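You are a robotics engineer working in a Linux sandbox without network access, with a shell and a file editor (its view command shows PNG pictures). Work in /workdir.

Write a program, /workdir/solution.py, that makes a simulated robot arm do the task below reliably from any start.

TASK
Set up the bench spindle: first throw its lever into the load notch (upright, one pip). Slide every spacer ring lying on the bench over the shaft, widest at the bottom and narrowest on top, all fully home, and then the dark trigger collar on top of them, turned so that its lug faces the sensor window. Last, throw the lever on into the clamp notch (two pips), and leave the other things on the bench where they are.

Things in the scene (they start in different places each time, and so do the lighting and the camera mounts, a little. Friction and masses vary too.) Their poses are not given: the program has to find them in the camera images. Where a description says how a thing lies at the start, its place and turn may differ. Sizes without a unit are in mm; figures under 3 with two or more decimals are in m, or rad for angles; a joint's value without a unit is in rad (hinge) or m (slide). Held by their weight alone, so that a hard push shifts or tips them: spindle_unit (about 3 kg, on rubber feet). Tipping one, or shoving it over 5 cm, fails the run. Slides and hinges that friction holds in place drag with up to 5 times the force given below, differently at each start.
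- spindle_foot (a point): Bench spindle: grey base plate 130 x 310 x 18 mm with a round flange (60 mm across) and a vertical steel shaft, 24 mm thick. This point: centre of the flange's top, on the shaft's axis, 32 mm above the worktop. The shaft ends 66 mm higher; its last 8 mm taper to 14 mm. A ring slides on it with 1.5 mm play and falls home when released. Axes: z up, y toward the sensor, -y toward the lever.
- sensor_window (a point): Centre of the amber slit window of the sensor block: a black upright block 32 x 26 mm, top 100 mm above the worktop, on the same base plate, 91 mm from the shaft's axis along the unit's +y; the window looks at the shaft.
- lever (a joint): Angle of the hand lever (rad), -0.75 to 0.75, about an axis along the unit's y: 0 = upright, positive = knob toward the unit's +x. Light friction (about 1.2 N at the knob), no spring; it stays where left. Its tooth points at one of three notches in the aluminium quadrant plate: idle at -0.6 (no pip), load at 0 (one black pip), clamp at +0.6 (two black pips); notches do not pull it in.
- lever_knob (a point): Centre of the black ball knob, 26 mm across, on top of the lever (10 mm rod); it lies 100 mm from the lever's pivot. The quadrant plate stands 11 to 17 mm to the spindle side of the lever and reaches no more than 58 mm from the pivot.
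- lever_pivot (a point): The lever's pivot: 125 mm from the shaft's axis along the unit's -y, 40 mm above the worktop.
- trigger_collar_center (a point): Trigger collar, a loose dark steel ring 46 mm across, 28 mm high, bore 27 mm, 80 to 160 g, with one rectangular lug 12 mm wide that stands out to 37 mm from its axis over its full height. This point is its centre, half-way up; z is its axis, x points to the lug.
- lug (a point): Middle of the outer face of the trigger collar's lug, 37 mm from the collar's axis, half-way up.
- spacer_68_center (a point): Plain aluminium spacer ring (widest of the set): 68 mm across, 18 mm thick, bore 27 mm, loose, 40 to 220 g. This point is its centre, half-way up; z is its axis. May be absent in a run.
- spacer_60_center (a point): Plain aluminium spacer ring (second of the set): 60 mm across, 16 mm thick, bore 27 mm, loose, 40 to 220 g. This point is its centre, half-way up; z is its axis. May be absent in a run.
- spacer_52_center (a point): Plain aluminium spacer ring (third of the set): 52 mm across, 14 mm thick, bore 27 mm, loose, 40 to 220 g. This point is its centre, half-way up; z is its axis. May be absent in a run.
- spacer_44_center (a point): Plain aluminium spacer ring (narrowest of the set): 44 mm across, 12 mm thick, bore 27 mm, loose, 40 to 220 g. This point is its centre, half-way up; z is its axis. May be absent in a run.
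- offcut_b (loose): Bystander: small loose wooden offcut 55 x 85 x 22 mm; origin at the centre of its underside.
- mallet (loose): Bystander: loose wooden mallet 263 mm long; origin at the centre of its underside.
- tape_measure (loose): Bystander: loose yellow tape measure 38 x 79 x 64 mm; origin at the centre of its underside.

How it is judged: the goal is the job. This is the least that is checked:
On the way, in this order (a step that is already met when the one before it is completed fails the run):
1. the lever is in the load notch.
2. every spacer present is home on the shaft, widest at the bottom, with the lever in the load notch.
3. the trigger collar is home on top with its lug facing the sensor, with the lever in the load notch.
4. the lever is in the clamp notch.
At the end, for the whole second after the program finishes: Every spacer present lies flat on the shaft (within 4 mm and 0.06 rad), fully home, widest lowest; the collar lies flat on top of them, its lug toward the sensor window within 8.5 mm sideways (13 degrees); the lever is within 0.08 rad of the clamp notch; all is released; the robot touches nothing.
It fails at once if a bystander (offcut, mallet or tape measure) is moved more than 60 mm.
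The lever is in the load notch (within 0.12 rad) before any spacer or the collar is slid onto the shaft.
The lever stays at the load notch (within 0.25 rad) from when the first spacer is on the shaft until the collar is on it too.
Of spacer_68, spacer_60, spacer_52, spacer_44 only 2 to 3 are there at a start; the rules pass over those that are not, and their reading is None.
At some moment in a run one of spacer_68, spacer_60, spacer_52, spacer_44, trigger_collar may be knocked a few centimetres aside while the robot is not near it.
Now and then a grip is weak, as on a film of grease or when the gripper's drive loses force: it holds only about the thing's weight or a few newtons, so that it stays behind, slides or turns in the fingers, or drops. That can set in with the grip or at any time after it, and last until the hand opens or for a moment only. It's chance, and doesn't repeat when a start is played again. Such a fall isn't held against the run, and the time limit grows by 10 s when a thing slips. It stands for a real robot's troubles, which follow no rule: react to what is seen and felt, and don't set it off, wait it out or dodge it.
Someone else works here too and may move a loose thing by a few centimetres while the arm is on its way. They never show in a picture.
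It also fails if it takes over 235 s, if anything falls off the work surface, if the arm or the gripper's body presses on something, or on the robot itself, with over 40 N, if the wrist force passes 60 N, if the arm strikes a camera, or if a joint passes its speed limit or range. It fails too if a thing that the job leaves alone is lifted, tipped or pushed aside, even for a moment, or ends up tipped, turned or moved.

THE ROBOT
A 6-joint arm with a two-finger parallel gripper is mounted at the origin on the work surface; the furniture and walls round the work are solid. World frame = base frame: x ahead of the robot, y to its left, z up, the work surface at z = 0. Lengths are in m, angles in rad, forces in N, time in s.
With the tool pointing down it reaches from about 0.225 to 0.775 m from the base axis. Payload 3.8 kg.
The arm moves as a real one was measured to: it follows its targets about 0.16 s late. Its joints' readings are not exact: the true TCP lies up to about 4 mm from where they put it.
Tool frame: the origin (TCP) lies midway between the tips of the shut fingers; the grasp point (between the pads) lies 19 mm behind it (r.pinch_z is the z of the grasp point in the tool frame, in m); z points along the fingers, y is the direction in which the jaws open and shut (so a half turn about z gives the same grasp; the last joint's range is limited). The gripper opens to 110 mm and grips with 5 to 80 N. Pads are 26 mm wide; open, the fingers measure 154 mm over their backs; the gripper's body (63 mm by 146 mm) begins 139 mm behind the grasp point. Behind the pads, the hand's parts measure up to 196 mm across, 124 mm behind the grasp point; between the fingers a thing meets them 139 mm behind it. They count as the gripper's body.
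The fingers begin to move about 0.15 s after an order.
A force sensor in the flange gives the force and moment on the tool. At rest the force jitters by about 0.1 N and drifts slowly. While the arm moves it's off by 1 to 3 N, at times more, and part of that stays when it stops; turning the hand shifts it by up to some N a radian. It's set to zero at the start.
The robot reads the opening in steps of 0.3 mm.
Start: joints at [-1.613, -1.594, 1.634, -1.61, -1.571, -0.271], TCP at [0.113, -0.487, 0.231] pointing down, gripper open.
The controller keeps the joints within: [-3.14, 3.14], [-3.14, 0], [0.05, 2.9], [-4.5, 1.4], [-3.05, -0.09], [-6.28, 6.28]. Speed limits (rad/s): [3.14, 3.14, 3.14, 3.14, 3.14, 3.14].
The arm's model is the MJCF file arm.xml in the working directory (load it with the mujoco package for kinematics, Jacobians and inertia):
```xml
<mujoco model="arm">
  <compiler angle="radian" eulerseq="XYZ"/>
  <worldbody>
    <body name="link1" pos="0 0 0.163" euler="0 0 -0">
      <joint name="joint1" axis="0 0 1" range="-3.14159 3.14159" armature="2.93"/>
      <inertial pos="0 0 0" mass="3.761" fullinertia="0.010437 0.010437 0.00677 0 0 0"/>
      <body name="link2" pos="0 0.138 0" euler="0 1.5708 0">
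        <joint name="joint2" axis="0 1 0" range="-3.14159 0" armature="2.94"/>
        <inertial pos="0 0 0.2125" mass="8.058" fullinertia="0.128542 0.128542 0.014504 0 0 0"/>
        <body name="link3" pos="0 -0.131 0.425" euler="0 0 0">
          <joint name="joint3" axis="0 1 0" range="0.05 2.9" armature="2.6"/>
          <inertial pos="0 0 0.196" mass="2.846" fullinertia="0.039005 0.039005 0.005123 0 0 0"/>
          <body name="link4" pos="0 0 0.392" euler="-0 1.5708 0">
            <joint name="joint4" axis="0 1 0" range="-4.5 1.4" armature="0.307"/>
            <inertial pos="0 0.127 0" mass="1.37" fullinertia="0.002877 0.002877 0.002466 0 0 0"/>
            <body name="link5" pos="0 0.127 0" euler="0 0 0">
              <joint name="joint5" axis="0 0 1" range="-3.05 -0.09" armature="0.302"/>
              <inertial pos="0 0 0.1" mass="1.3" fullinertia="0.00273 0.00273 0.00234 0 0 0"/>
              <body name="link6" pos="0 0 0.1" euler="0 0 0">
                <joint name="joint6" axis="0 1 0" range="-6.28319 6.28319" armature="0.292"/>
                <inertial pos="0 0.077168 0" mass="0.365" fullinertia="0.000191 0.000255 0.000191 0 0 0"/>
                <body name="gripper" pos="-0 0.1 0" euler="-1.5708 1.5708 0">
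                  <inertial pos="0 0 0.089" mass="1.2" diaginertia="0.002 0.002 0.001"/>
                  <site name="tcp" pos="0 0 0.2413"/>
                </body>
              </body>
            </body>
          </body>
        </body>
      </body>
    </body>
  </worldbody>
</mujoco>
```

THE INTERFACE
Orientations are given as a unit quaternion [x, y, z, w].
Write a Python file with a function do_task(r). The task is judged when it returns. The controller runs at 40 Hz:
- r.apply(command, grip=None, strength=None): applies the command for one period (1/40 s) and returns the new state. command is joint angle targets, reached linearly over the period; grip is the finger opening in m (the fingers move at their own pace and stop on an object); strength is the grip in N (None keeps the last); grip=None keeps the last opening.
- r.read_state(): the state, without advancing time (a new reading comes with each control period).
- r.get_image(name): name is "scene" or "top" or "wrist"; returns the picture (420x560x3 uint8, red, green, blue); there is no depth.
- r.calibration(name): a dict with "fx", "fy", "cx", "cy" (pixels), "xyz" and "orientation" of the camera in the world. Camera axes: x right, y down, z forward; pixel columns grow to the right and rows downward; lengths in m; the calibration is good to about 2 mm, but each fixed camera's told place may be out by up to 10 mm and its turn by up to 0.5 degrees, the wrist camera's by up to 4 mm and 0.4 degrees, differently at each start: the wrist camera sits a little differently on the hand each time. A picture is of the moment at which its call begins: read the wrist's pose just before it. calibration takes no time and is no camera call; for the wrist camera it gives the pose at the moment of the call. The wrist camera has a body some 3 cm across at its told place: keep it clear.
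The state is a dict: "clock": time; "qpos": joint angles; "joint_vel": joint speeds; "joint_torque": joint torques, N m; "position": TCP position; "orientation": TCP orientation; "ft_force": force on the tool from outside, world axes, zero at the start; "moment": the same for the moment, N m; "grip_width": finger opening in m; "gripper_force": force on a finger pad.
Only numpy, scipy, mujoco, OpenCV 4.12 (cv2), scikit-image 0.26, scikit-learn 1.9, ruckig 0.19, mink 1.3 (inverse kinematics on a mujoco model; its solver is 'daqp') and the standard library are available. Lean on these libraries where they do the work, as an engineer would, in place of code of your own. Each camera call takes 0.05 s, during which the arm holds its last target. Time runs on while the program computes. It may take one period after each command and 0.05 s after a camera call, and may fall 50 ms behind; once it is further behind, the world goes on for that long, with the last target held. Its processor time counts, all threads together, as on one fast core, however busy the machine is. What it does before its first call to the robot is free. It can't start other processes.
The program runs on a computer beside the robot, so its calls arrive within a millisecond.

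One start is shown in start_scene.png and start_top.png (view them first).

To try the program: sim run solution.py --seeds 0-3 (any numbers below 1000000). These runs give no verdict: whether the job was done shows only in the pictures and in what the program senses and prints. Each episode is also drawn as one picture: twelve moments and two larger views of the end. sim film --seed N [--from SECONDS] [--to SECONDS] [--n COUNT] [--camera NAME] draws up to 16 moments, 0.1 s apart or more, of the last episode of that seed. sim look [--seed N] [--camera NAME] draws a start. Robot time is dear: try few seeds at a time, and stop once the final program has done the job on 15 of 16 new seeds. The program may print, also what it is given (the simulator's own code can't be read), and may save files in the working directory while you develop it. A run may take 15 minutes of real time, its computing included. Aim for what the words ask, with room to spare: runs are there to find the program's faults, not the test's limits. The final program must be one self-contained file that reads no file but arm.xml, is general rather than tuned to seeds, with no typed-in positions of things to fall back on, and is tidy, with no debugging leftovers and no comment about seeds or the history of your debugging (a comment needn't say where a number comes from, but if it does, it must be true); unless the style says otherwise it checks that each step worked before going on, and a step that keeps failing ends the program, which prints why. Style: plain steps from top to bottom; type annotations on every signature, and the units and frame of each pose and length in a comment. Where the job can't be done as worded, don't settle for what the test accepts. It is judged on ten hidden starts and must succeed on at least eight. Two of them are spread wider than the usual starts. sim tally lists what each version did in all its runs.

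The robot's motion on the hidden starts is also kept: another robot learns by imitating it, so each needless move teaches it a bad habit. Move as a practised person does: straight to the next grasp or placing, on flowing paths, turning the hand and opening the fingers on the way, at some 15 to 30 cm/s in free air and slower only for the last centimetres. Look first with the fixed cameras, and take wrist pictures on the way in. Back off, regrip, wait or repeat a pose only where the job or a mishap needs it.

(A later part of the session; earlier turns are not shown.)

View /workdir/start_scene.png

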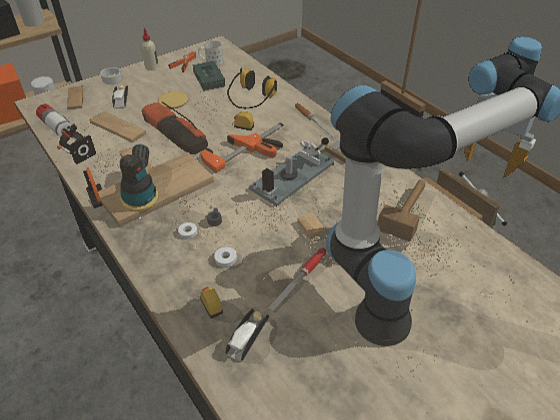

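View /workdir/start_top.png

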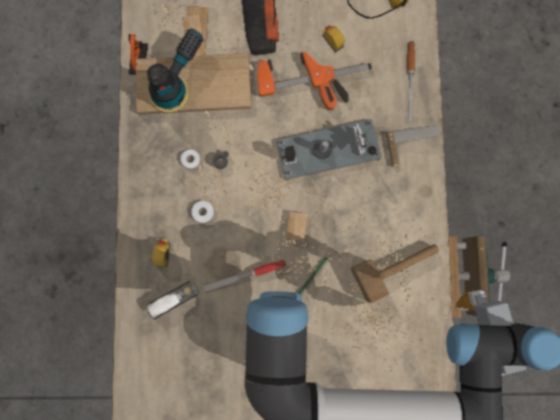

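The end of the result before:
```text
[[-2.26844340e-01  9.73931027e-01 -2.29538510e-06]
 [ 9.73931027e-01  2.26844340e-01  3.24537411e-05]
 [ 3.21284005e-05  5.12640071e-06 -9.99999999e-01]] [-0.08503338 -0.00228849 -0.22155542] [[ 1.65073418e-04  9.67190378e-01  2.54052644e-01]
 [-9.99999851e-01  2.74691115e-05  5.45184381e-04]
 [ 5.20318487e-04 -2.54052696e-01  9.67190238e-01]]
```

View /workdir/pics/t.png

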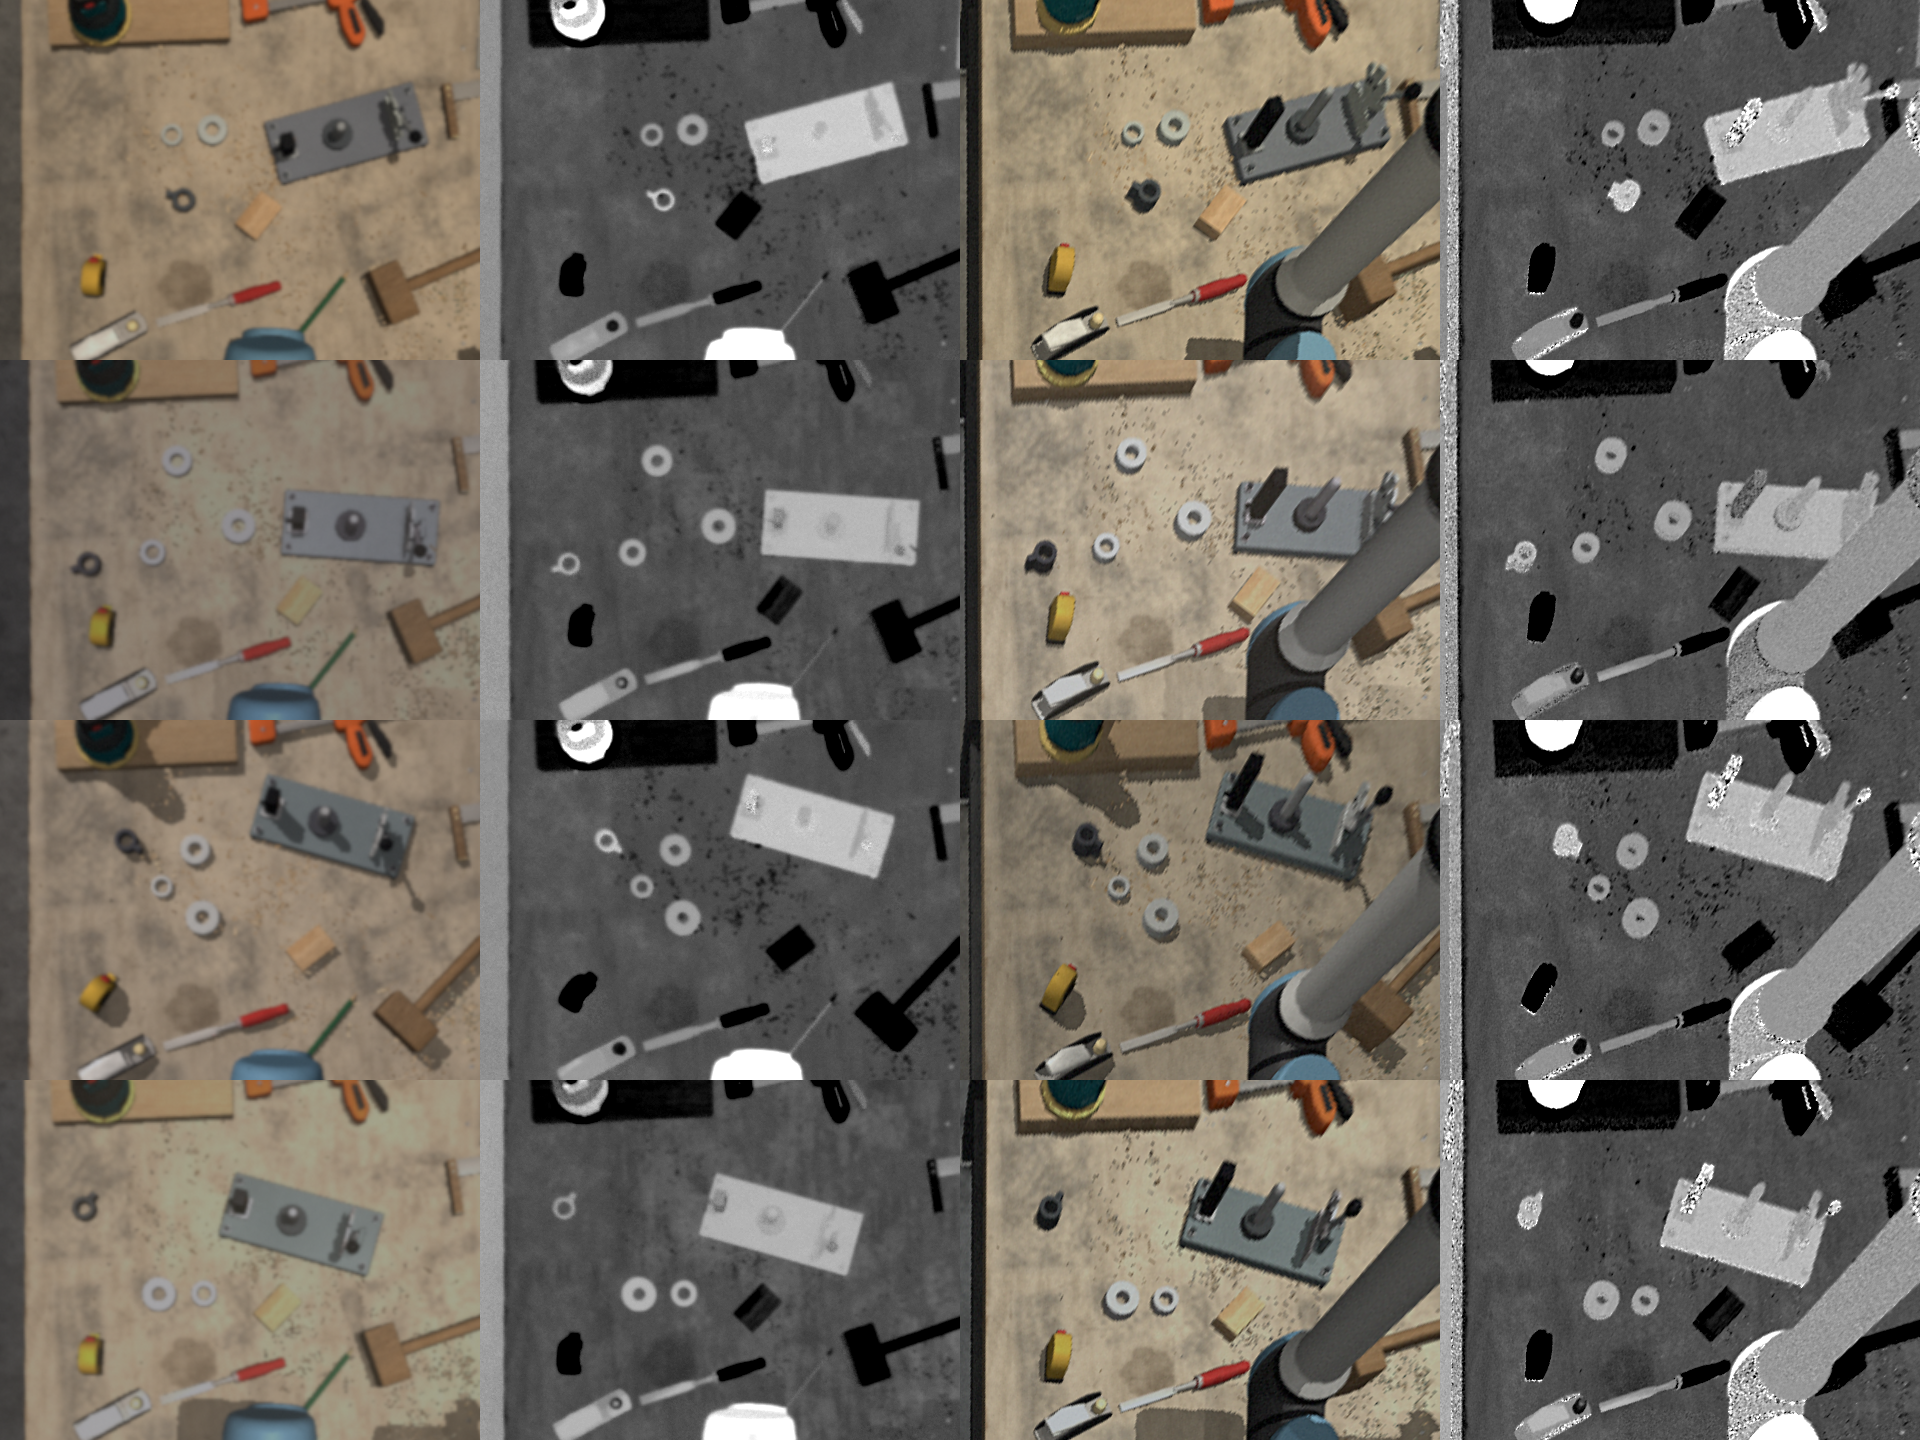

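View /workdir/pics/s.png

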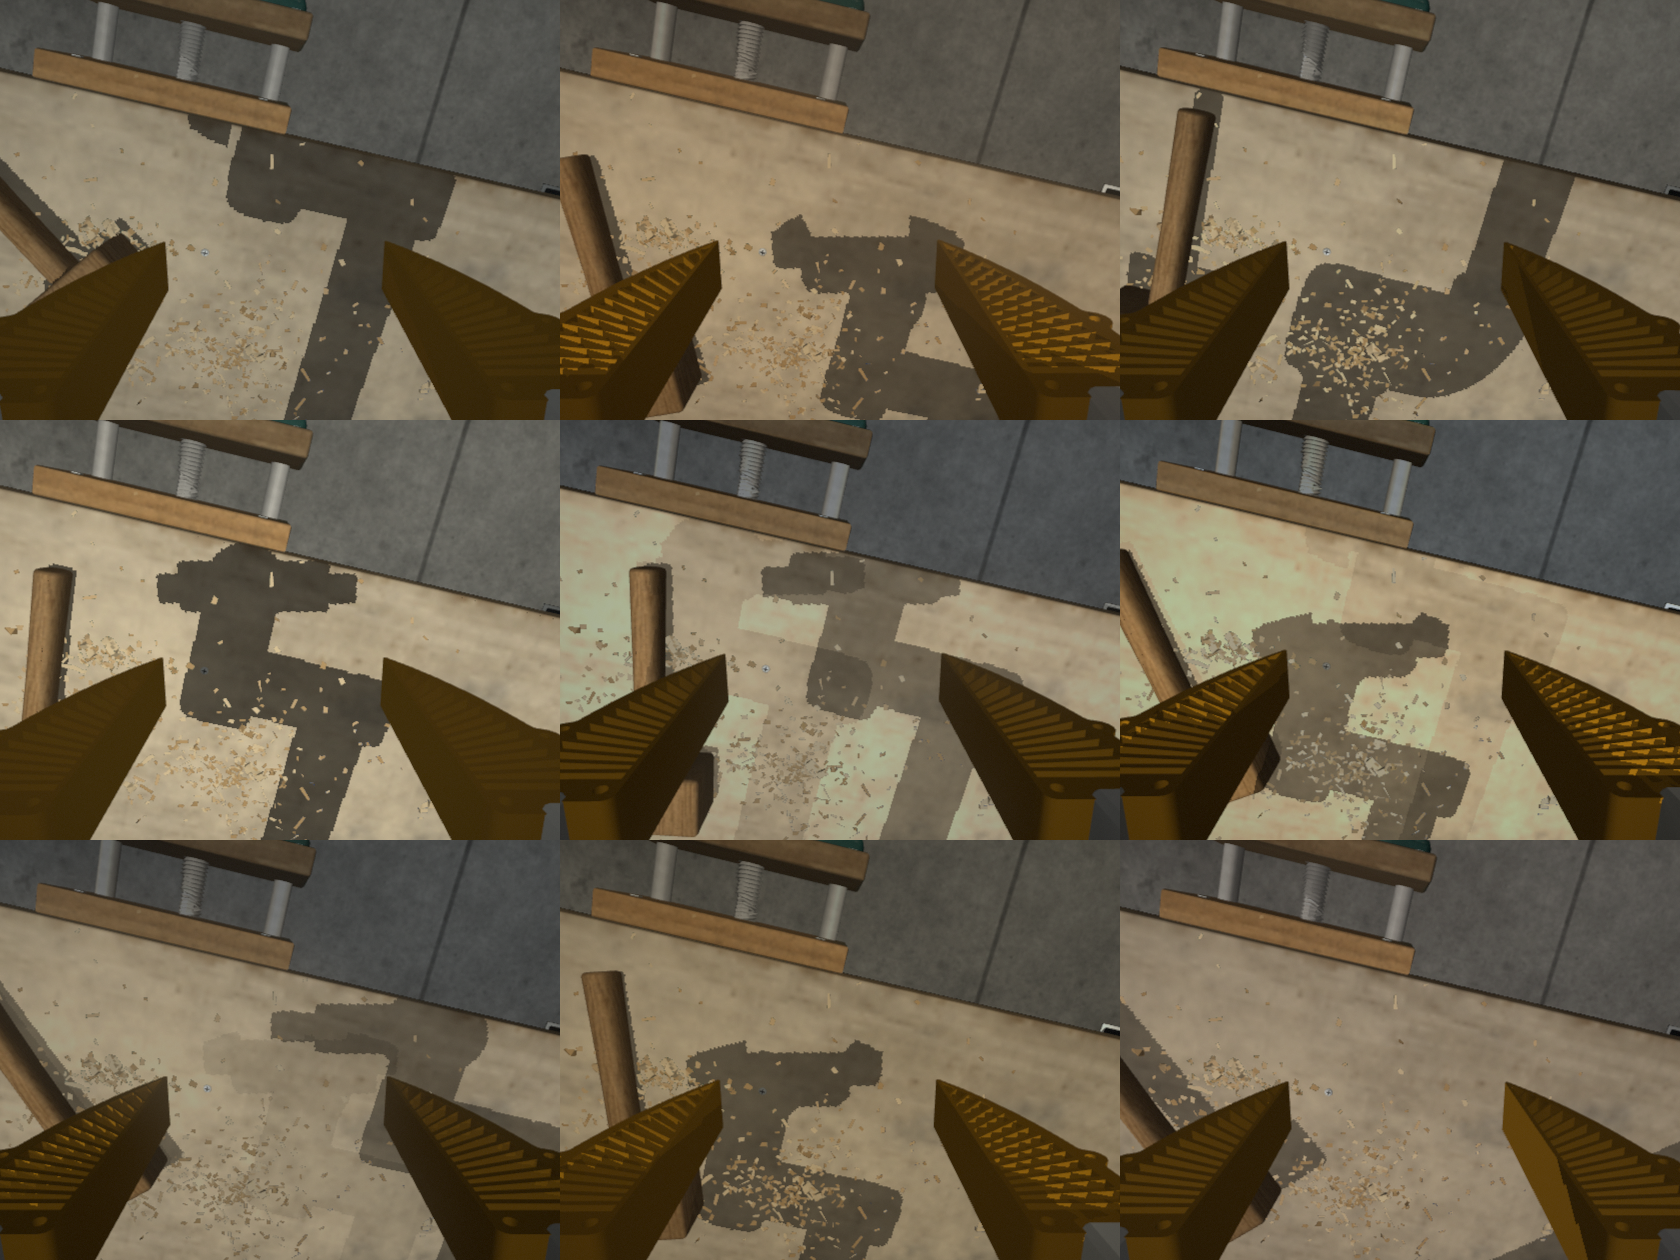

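```bash
cd /workdir; cat > dev/base.py <<'E'
from __future__ import annotations
from dataclasses import dataclass
import cv2, mink, mujoco, numpy as np, ruckig
from scipy.spatial.transform import Rotation
cv2.setNumThreads(1)
DT=0.025
def rect(c,im,z,res=0.002):
    K=np.array([[c['fx'],0,c['cx']],[0,c['fy'],c['cy']],[0,0,1]]);R=Rotation.from_quat(c['orientation']).as_matrix()
    A=np.array([[res,0,0.1],[0,res,-0.5],[0,0,z]]);A[:,2]-=c['xyz']
    return cv2.warpPerspective(im,K@R.T@A,(370,500),flags=cv2.INTER_LINEAR|cv2.WARP_INVERSE_MAP)
def survey(c,im):
    a=rect(c,im,0.016);f=a.astype(np.float32)+4
    g=np.log(f[...,2]/(0.5*f[...,0]+.5*f[...,1]));g-=np.median(g);L=f.mean(2);L/=np.median(L)
    cs,_=cv2.findContours((g>0.1).astype(np.uint8),cv2.RETR_EXTERNAL,cv2.CHAIN_APPROX_NONE)
    out=[];unit=None
    for k in cs:
        (x,y),r=cv2.minEnclosingCircle(k);A=cv2.contourArea(k)
        if 9<r<20 and A>0.5*np.pi*r*r: out.append((0.1+x*.002,-.5+y*.002,r*.002))
        if 8500<A<12500:
            (x,y),(w,h),an=cv2.minAreaRect(k)
            if w>h: an-=90
            unit=(0.1+x*.002,-.5+y*.002,np.radians(an))
    return unit,out
def hand(yaw):
    c,s=np.cos(yaw),np.sin(yaw)
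    return np.array([[c,s,0],[s,-c,0],[0,0,-1.]])
class Arm:
    def __init__(s,r):
        s.r=r;s.m=mujoco.MjModel.from_xml_path('arm.xml');s.cfg=mink.Configuration(s.m)
        s.task=mink.FrameTask('tcp','site',1.,1.)
        s.st=r.read_state();s.cfg.update(s.st['qpos'])
        R=Rotation.from_quat(s.st['orientation']).as_matrix()
        s.p=np.r_[s.st['position'],np.arctan2(R[1,0],R[0,0])];s.log=[];s.pics=[];s.grip=None
    def send(s,p):
        s.task.set_target(mink.SE3.from_rotation_and_translation(mink.SO3.from_matrix(hand(p[3])),p[:3]))
        for _ in range(2): s.cfg.integrate_inplace(mink.solve_ik(s.cfg,[s.task],1.,'daqp',damping=1e-8),1.)
        s.st=s.r.apply(s.cfg.q.copy(),s.grip,30);s.log.append((p.copy(),s.st))
    def pic(s,tag,n='wrist'):
        st=s.r.read_state();s.pics.append((tag,st,s.r.calibration(n),s.r.get_image(n)))
    def go(s,g,v=0.28,pics=()):
        d=np.array(g)-s.p;L=max(np.linalg.norm(d[:3]),abs(d[3])*.2)
        i=ruckig.InputParameter(1);i.target_position=[L];i.max_velocity=[v];i.max_acceleration=[.8];i.max_jerk=[5]
        t=ruckig.Trajectory(1);ruckig.Ruckig(1).calculate(i,t);n=int(t.duration/DT)+1
        for k in range(1,n+1):
            s.send(s.p+d*t.at_time(k*DT)[0][0]/L)
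            if k in [int(f*n) for f in pics]: s.pic('moving')
            if np.linalg.norm(s.st['ft_force'])>25: raise RuntimeError('force')
        s.p=np.array(g,float)
    def wait(s,t):
        for _ in range(int(t/DT)): s.send(s.p)
def do_task(r):
    import pickle,time
    a=Arm(r);a.pic('top','top');u,rings=survey(*a.pics[0][2:]);print(u,rings)
    try:
        ex=np.array([np.cos(u[2]),np.sin(u[2])]);ey=np.array([-ex[1],ex[0]]);sh=np.array(u[:2])+0.02*ey;yaw=u[2]+np.pi/2
        a.grip=0.06
        a.go([*(sh-0.125*ey-0.055*ex),0.19,yaw],pics=(.7,));a.wait(.4);a.pic('lever')
        a.go([*sh,0.15,yaw]);a.wait(.4);a.pic('shaft');a.pic('top','top');a.pic('scene','scene')
        a.grip=0.1
        for x,y,_ in sorted(rings,key=lambda k:k[1]):
            a.go([x,y,0.13,yaw],pics=(.7,));a.wait(.4);a.pic('ring')
    finally:
        pickle.dump((a.log,a.pics),open(f'data/hover_{time.time():.0f}_{u[0]:.3f}.pkl','wb'))
E
sed -i '1d' dev/base.py; time sim run dev/base.py --seeds 4-6; ls data/h* pics
```

```text
seed 4: ran (12.25 s)
  peaks (forces smoothed over 0.04 s; joint_speed as a share of its limit): {'wrist_N': 1.78, 'joint_speed': 0.29}
  printed:
    (0.5458108215332031, -0.15974285888671874, np.float64(-0.25837815790477914)) [(0.6217769775390625, 0.33056835937500006, 0.023432912826538088), (0.5122169799804688, 0.26086791992187497, 0.026927217483520508), (0.659, 0.21499999999999997, 0.02860089874267578), (0.48121157836914064, 0.10468768310546872, 0.031059221267700197)]
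seed 5: ran (12.45 s)
  peaks (forces smoothed over 0.04 s; joint_speed as a share of its limit): {'wrist_N': 1.79, 'joint_speed': 0.25}
  printed:
    (0.6472930297851562, -0.12268927001953123, np.float64(-0.13209345585820273)) [(0.45502740478515624, 0.409890380859375, 0.02760848617553711), (0.47707894897460934, 0.23215789794921882, 0.03585853958129883), (0.387, 0.20799999999999996, 0.02830214309692383), (0.5676687622070312, 0.09340380859374997, 0.031911514282226563)]
seed 6: ran (12.1 s)
  peaks (forces smoothed over 0.04 s; joint_speed as a share of its limit): {'wrist_N': 1.79, 'joint_speed': 0.26}
  printed:
    (0.5160792846679688, -0.16994940185546875, np.float64(-0.07532884301343629)) [(0.43900000000000006, 0.379, 0.0284606990814209), (0.46552880859375, 0.24545025634765627, 0.02659390640258789), (0.6491961669921875, 0.19674639892578127, 0.03025395965576172), (0.5188082580566407, 0.07426763916015622, 0.03480947875976562)]
seed 4 drawn, picture: /workdir/pics/film_19_4.png
seed 5 drawn, picture: /workdir/pics/film_19_5.png
seed 6 drawn, picture: /workdir/pics/film_19_6.png
3 run
data/hover_1799217125_0.647.pkl
data/hover_1799217126_0.516.pkl
data/hover_1799217127_0.546.pkl

pics:
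film_19_4.png
film_19_5.png
film_19_6.png
look_1.png
look_2.png
look_3.png
look_4.png
look_5.png
s.png
t.png

real	1m25.665s
user	0m0.020s
sys	0m0.047s
```

```bash
cd /workdir; cat > dev/v3.py <<'E'
import pickle,glob,cv2,numpy as np
rows=[]
for f in sorted(glob.glob('data/hover*')):
    log,p=pickle.load(open(f,'rb'))
    rows.append(np.hstack([p[i][3][...,::-1] for i in (2,3,11)]))
cv2.imwrite('pics/t.png',np.vstack(rows))
np.set_printoptions(precision=1,suppress=True,linewidth=150)
pr=None
for c,s in log[:125]:
    if pr is not None: print(round(s['clock'],3),c[:3]*1e3,s['position']*1e3,round(np.linalg.norm(s['position']-pr['position'])/(s['clock']-pr['clock']),3),s['ft_force'],round(s['grip_width'],4))
    pr=s
E
python3 dev/v3.py
```

View /workdir/pics/t.png

```text
0.1 [ 113.5 -486.9  231.1] [ 113.4 -487.   231.1] 0.001 [-0.1 -0.1 -0.1] 0.1105
0.125 [ 113.7 -486.8  231.1] [ 113.4 -487.   231.1] 0.001 [0.2 0.2 0.1] 0.1105
0.15 [ 114.1 -486.5  231. ] [ 113.4 -487.   231.1] 0.001 [ 0.1 -0.1  0.2] 0.1105
0.175 [ 114.8 -486.   230.9] [ 113.5 -486.9  231.1] 0.003 [ 0.2 -0.1  0. ] 0.1105
0.2 [ 115.7 -485.4  230.8] [ 113.6 -486.9  231.1] 0.003 [-0.2 -0.3 -0. ] 0.1105
0.225 [ 117.1 -484.5  230.7] [ 113.7 -486.8  231.1] 0.008 [-0.3 -0.3  0.4] 0.1076
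0.25 [ 118.9 -483.2  230.5] [ 114.  -486.6  231. ] 0.014 [-0.5 -0.3  0.6] 0.1013
0.275 [ 121.  -481.8  230.2] [ 114.5 -486.3  231. ] 0.023 [-0.3 -0.5  0.7] 0.0934
0.3 [ 123.6 -480.   229.9] [ 115.1 -485.8  230.8] 0.032 [ 0.  -1.2  0.4] 0.0846
0.325 [ 126.6 -478.   229.5] [ 116.  -485.2  230.7] 0.045 [-1.  -0.2 -0. ] 0.0753
0.35 [ 130.1 -475.6  229.1] [ 117.3 -484.3  230.6] 0.061 [-1.  -0.5 -0. ] 0.0691
0.375 [ 133.9 -473.   228.7] [ 118.8 -483.2  230.3] 0.077 [-1.4 -0.2 -0.5] 0.0655
0.4 [ 138.1 -470.1  228.2] [ 120.7 -482.   230.1] 0.091 [-1.4 -0.2  0.5] 0.0632
0.425 [ 142.8 -467.   227.7] [ 123.  -480.5  229.9] 0.109 [-0.7 -0.1  0.3] 0.0619
0.45 [ 147.7 -463.6  227.1] [ 125.7 -478.7  229.6] 0.128 [-1.1  0.5  0.5] 0.0612
0.475 [ 153.  -460.   226.5] [ 128.7 -476.7  229.2] 0.147 [-0.7  0.4 -0.2] 0.0605
0.5 [ 158.5 -456.3  225.8] [ 132.1 -474.4  228.8] 0.165 [-0.6 -0.1  0.3] 0.0605
0.525 [ 164.1 -452.4  225.2] [ 135.9 -471.9  228.4] 0.185 [-0.1 -0.7 -0.3] 0.0602
0.55 [ 169.9 -448.5  224.5] [ 140.1 -469.1  228. ] 0.2 [-2.  -0.3 -0.9] 0.0602
0.575 [ 175.6 -444.6  223.8] [ 144.6 -466.1  227.4] 0.217 [-1.6  0.4  0.1] 0.0602
0.6 [ 181.4 -440.7  223.2] [ 149.4 -462.9  226.9] 0.231 [-0.2 -0.5  0.2] 0.0602
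0.625 [ 187.2 -436.8  222.5] [ 154.4 -459.6  226.3] 0.241 [-0.1 -0.6  0.3] 0.0599
0.65 [ 192.9 -432.9  221.8] [ 159.6 -456.1  225.8] 0.252 [-0.3  0.1  0.3] 0.0599
0.675 [ 198.7 -428.9  221.1] [ 164.9 -452.5  225.1] 0.259 [-0.   0.2  1. ] 0.0599
0.7 [ 204.4 -425.   220.5] [ 170.4 -448.8  224.5] 0.263 [-0.9 -0.1  0.1] 0.0599
0.725 [ 210.2 -421.1  219.8] [ 175.9 -445.1  223.8] 0.269 [-0.8 -0.1 -0.8] 0.0599
0.75 [ 216.  -417.2  219.1] [ 181.5 -441.3  223.2] 0.272 [-1.   1.3  0.1] 0.0599
0.775 [ 221.7 -413.3  218.5] [ 187.2 -437.5  222.6] 0.272 [-0.3  1.   0.3] 0.0599
0.8 [ 227.5 -409.3  217.8] [ 192.9 -433.7  221.9] 0.277 [0.7 0.6 1.3] 0.0599
0.825 [ 233.2 -405.4  217.1] [ 198.5 -429.8  221.2] 0.276 [ 0.7 -0.6  1.5] 0.0599
0.85 [ 239.  -401.5  216.4] [ 204.3 -426.   220.6] 0.277 [-0.3  2.  -0. ] 0.0599
0.875 [ 244.8 -397.6  215.8] [ 210.  -422.1  219.9] 0.279 [0.7 1.4 0. ] 0.0599
0.9 [ 250.5 -393.7  215.1] [ 215.7 -418.2  219.3] 0.277 [ 1.4  1.3 -0.6] 0.0599
0.925 [ 256.3 -389.8  214.4] [ 221.5 -414.3  218.6] 0.28 [ 0.3  1.9 -0.6] 0.0599
0.95 [ 262.  -385.8  213.8] [ 227.2 -410.4  217.9] 0.278 [ 0.2  0.6 -1.4] 0.0599
0.975 [ 267.8 -381.9  213.1] [ 233.  -406.5  217.2] 0.28 [-0.1 -0.  -0.4] 0.0599
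1.0 [ 273.6 -378.   212.4] [ 238.7 -402.6  216.6] 0.278 [-0.1  0.8 -0.8] 0.0599
1.025 [ 279.3 -374.1  211.7] [ 244.5 -398.7  215.9] 0.281 [-0.8  0.8  0.1] 0.0599
1.05 [ 285.1 -370.2  211.1] [ 250.2 -394.7  215.2] 0.279 [0.3 2.3 0.9] 0.0599
1.075 [ 290.9 -366.2  210.4] [ 255.9 -390.9  214.6] 0.278 [0.3 1.8 1. ] 0.0599
1.1 [ 296.6 -362.3  209.7] [ 261.7 -387.   213.9] 0.28 [0.  1.3 0.8] 0.0599
1.125 [ 302.4 -358.4  209.1] [ 267.5 -383.1  213.3] 0.279 [ 0.2  1.7 -0.2] 0.0599
1.15 [ 308.1 -354.5  208.4] [ 273.2 -379.1  212.6] 0.28 [-0.4  1.4  1. ] 0.0599
1.175 [ 313.9 -350.6  207.7] [ 279.  -375.2  211.9] 0.281 [-0.4  2.1  0.2] 0.0599
1.2 [ 319.7 -346.6  207. ] [ 284.7 -371.3  211.2] 0.278 [-0.9  0.9 -0.9] 0.0599
1.225 [ 325.4 -342.7  206.4] [ 290.5 -367.4  210.5] 0.28 [-0.1  1.1  0.1] 0.0599
1.25 [ 331.2 -338.8  205.7] [ 296.2 -363.5  209.8] 0.28 [-0.1  1.4  0.2] 0.0599
1.275 [ 336.9 -334.9  205. ] [ 302.  -359.5  209.1] 0.279 [-0.5  1.5  0. ] 0.0599
1.3 [ 342.7 -331.   204.4] [ 307.7 -355.7  208.5] 0.279 [-0.5  2.   0.5] 0.0599
1.325 [ 348.5 -327.   203.7] [ 313.4 -351.7  207.8] 0.279 [-0.1  1.3  0.1] 0.0599
1.35 [ 354.2 -323.1  203. ] [ 319.2 -347.8  207.2] 0.281 [-0.1  1.4 -0.3] 0.0599
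1.375 [ 360.  -319.2  202.3] [ 325.  -343.9  206.5] 0.279 [ 0.7  1.9 -0.5] 0.0599
1.4 [ 365.7 -315.3  201.7] [ 330.7 -340.   205.8] 0.279 [-0.1  1.2 -1. ] 0.0599
1.425 [ 371.5 -311.4  201. ] [ 336.5 -336.1  205.2] 0.28 [ 0.9  0.8 -0.3] 0.0599
1.45 [ 377.3 -307.4  200.3] [ 342.2 -332.1  204.5] 0.279 [ 0.8  1.7 -0.6] 0.0599
1.475 [ 383.  -303.5  199.7] [ 348.  -328.2  203.8] 0.279 [-0.5  1.6 -2.1] 0.0599
1.55 [ 388.8 -299.6  199. ] [ 364.6 -316.9  201.9] 0.27 [ 1.2  2.6 -0.7] 0.0599
1.575 [ 394.5 -295.7  198.3] [ 369.  -313.7  201.3] 0.219 [0.4 1.8 0.1] 0.0599
1.6 [ 400.3 -291.8  197.6] [ 373.  -310.9  200.9] 0.197 [-1.1  1.5  0.2] 0.0599
1.625 [ 406.1 -287.8  197. ] [ 377.1 -308.1  200.4] 0.199 [-1.3  0.5  0.1] 0.0599
1.65 [ 411.8 -283.9  196.3] [ 381.4 -305.1  199.9] 0.211 [-1.7  0.2  0.1] 0.0599
1.675 [ 417.5 -280.1  195.6] [ 386.1 -302.   199.4] 0.223 [-1.7  2.2  0.6] 0.0599
1.7 [ 423.1 -276.3  195. ] [ 390.9 -298.8  198.8] 0.236 [-1.4  1.4 -0.7] 0.0599
1.725 [ 428.5 -272.6  194.3] [ 396.  -295.4  198.3] 0.244 [-0.6  0.5 -0.6] 0.0599
1.75 [ 433.7 -269.1  193.7] [ 401.2 -291.8  197.7] 0.252 [ 0.   0.5 -0. ] 0.0599
1.775 [ 438.5 -265.8  193.2] [ 406.5 -288.3  197.1] 0.257 [-0.4  1.5 -0.1] 0.0599
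1.8 [ 443.  -262.7  192.7] [ 411.8 -284.7  196.4] 0.258 [-0.2  1.5 -0.1] 0.0599
1.825 [ 447.  -260.   192.2] [ 417.1 -281.1  195.8] 0.257 [ 0.3  2.1 -0.7] 0.0599
1.85 [ 450.7 -257.5  191.8] [ 422.2 -277.6  195.2] 0.251 [ 0.4  3.  -0. ] 0.0599
1.875 [ 453.9 -255.3  191.4] [ 427.2 -274.1  194.7] 0.244 [ 0.5  2.8 -0.8] 0.0599
1.9 [ 456.8 -253.4  191.1] [ 432.  -270.8  194.1] 0.233 [0.2 3.2 0.5] 0.0599
1.925 [ 459.2 -251.7  190.8] [ 436.5 -267.7  193.5] 0.221 [1.  2.4 0.6] 0.0599
1.95 [ 461.2 -250.4  190.5] [ 440.7 -264.8  193. ] 0.205 [-0.3  2.9  0.9] 0.0599
1.975 [ 462.8 -249.3  190.4] [ 444.6 -262.1  192.6] 0.188 [0.8 3.1 0.1] 0.0599
2.0 [ 464.  -248.5  190.2] [ 448.1 -259.6  192.1] 0.175 [0.5 2.6 0.6] 0.0599
2.025 [ 464.8 -247.9  190.1] [ 451.3 -257.4  191.7] 0.154 [-0.1  3.1  0.2] 0.0599
2.05 [ 465.3 -247.5  190.1] [ 454.  -255.5  191.4] 0.136 [-0.1  3.5  0.3] 0.0599
2.075 [ 465.6 -247.3  190. ] [ 456.4 -253.8  191.1] 0.118 [0.9 3.  0.9] 0.0599
2.1 [ 465.8 -247.2  190. ] [ 458.5 -252.3  190.9] 0.101 [-0.2  2.7  0.5] 0.0599
2.125 [ 465.8 -247.2  190. ] [ 460.1 -251.2  190.7] 0.081 [-0.4  3.   0.1] 0.0599
2.15 [ 465.8 -247.2  190. ] [ 461.5 -250.2  190.5] 0.067 [-0.6  4.   0.1] 0.0599
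2.175 [ 465.8 -247.2  190. ] [ 462.5 -249.4  190.4] 0.053 [-0.2  3.1  0.6] 0.0599
2.2 [ 465.8 -247.2  190. ] [ 463.3 -248.8  190.3] 0.04 [-0.4  3.4  0.3] 0.0599
2.225 [ 465.8 -247.2  190. ] [ 464.  -248.4  190.2] 0.031 [-0.6  2.9  0.2] 0.0599
2.25 [ 465.8 -247.2  190. ] [ 464.5 -248.1  190.2] 0.023 [-0.7  3.3 -0.3] 0.0599
2.275 [ 465.8 -247.2  190. ] [ 464.8 -247.9  190.1] 0.018 [-1.2  3.  -0.5] 0.0599
2.3 [ 465.8 -247.2  190. ] [ 465.1 -247.7  190.1] 0.012 [-1.4  2.9 -0.2] 0.0599
2.325 [ 465.8 -247.2  190. ] [ 465.3 -247.5  190. ] 0.01 [-1.   3.3  0.2] 0.0599
2.35 [ 465.8 -247.2  190. ] [ 465.4 -247.4  190. ] 0.007 [-0.8  2.7  0.1] 0.0599
2.375 [ 465.8 -247.2  190. ] [ 465.5 -247.4  190. ] 0.004 [-0.9  2.8  0.3] 0.0599
2.4 [ 465.8 -247.2  190. ] [ 465.6 -247.3  190. ] 0.004 [-1.   2.6  0.1] 0.0599
2.425 [ 465.8 -247.2  190. ] [ 465.6 -247.3  190. ] 0.003 [-1.1  2.9  0.6] 0.0599
2.45 [ 465.8 -247.2  190. ] [ 465.7 -247.3  190. ] 0.003 [-1.   2.5  0.6] 0.0599
2.475 [ 465.8 -247.2  190. ] [ 465.7 -247.3  190. ] 0.001 [-1.3  2.7  0.4] 0.0599
2.5 [ 465.8 -247.2  190. ] [ 465.7 -247.2  190. ] 0.002 [-0.8  2.7  0.3] 0.0599
2.525 [ 465.8 -247.2  190. ] [ 465.8 -247.2  190. ] 0.002 [-1.2  2.8  0.4] 0.0599
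2.55 [ 465.8 -247.2  190. ] [ 465.8 -247.2  190. ] 0.001 [-1.1  2.8  0.2] 0.0599
2.625 [ 465.8 -247.2  190. ] [ 465.8 -247.2  190. ] 0.0 [-1.2  2.7  0.1] 0.0599
2.65 [ 465.9 -247.1  190. ] [ 465.8 -247.2  190. ] 0.002 [-1.3  2.9  0.3] 0.0599
2.675 [ 466.  -246.9  189.9] [ 465.8 -247.2  190. ] 0.001 [-1.   2.7  0.5] 0.0599
2.7 [ 466.3 -246.6  189.8] [ 465.8 -247.2  190. ] 0.001 [-1.2  2.6  0.1] 0.0599
2.725 [ 466.8 -246.   189.5] [ 465.8 -247.1  190. ] 0.002 [-1.3  2.7  0.4] 0.0599
2.75 [ 467.5 -245.1  189.2] [ 465.9 -247.1  189.9] 0.004 [-1.3  2.7  0.5] 0.0599
2.775 [ 468.5 -243.9  188.7] [ 466.  -247.   189.9] 0.007 [-1.5  2.7  0.3] 0.0599
2.8 [ 469.8 -242.2  188.1] [ 466.2 -246.7  189.8] 0.015 [-1.3  2.2  0.7] 0.0599
2.825 [ 471.3 -240.3  187.4] [ 466.6 -246.3  189.7] 0.022 [-1.1  2.4  1. ] 0.0599
2.85 [ 473.2 -237.9  186.5] [ 467.1 -245.7  189.4] 0.032 [-1.1  2.3  0.4] 0.0599
2.875 [ 475.4 -235.1  185.5] [ 467.7 -244.8  189.1] 0.045 [-1.3  1.7  0.2] 0.0599
2.9 [ 477.9 -232.   184.3] [ 468.6 -243.8  188.7] 0.058 [-1.2  1.9  1. ] 0.0599
2.925 [ 480.7 -228.5  183. ] [ 469.8 -242.3  188.2] 0.076 [-1.1  2.4  1.2] 0.0599
2.95 [ 483.8 -224.7  181.6] [ 471.2 -240.6  187.6] 0.092 [-1.4  2.3  0.5] 0.0599
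2.975 [ 487.1 -220.4  180. ] [ 472.9 -238.6  186.8] 0.109 [-1.   2.6  0.2] 0.0599
3.0 [ 490.8 -215.9  178.3] [ 474.8 -236.2  185.9] 0.128 [-1.5  1.9 -0. ] 0.0599
3.025 [ 494.6 -211.1  176.5] [ 477.  -233.5  184.8] 0.148 [-2.   1.4  0.6] 0.0599
3.05 [ 498.6 -206.1  174.6] [ 479.5 -230.4  183.7] 0.164 [-1.3  1.4 -0.9] 0.0599
3.075 [ 502.7 -201.   172.7] [ 482.3 -227.1  182.4] 0.183 [-1.   2.   0.3] 0.0599
3.1 [ 506.8 -195.8  170.7] [ 485.3 -223.3  181. ] 0.202 [-1.9  1.7  0.4] 0.0599
3.125 [ 511.  -190.5  168.8] [ 488.6 -219.3  179.5] 0.214 [-1.2  2.9  1. ] 0.0599
3.15 [ 515.1 -185.3  166.8] [ 492.  -215.   177.9] 0.228 [-1.1  2.3  0.9] 0.0599
3.175 [ 519.2 -180.2  164.9] [ 495.7 -210.5  176.2] 0.243 [-0.5  1.9  1.1] 0.0599
3.2 [ 523.2 -175.2  163. ] [ 499.4 -205.8  174.4] 0.25 [0.3 1.9 0.3] 0.0599
3.225 [ 526.9 -170.5  161.3] [ 503.3 -201.   172.6] 0.256 [ 0.4  2.7 -0.2] 0.0599
3.25 [ 530.5 -166.   159.6] [ 507.2 -196.2  170.8] 0.259 [-0.4  3.1 -0.5] 0.0599
3.275 [ 533.8 -161.9  158. ] [ 511.1 -191.3  169. ] 0.261 [0.4 2.6 0.6] 0.0599
```

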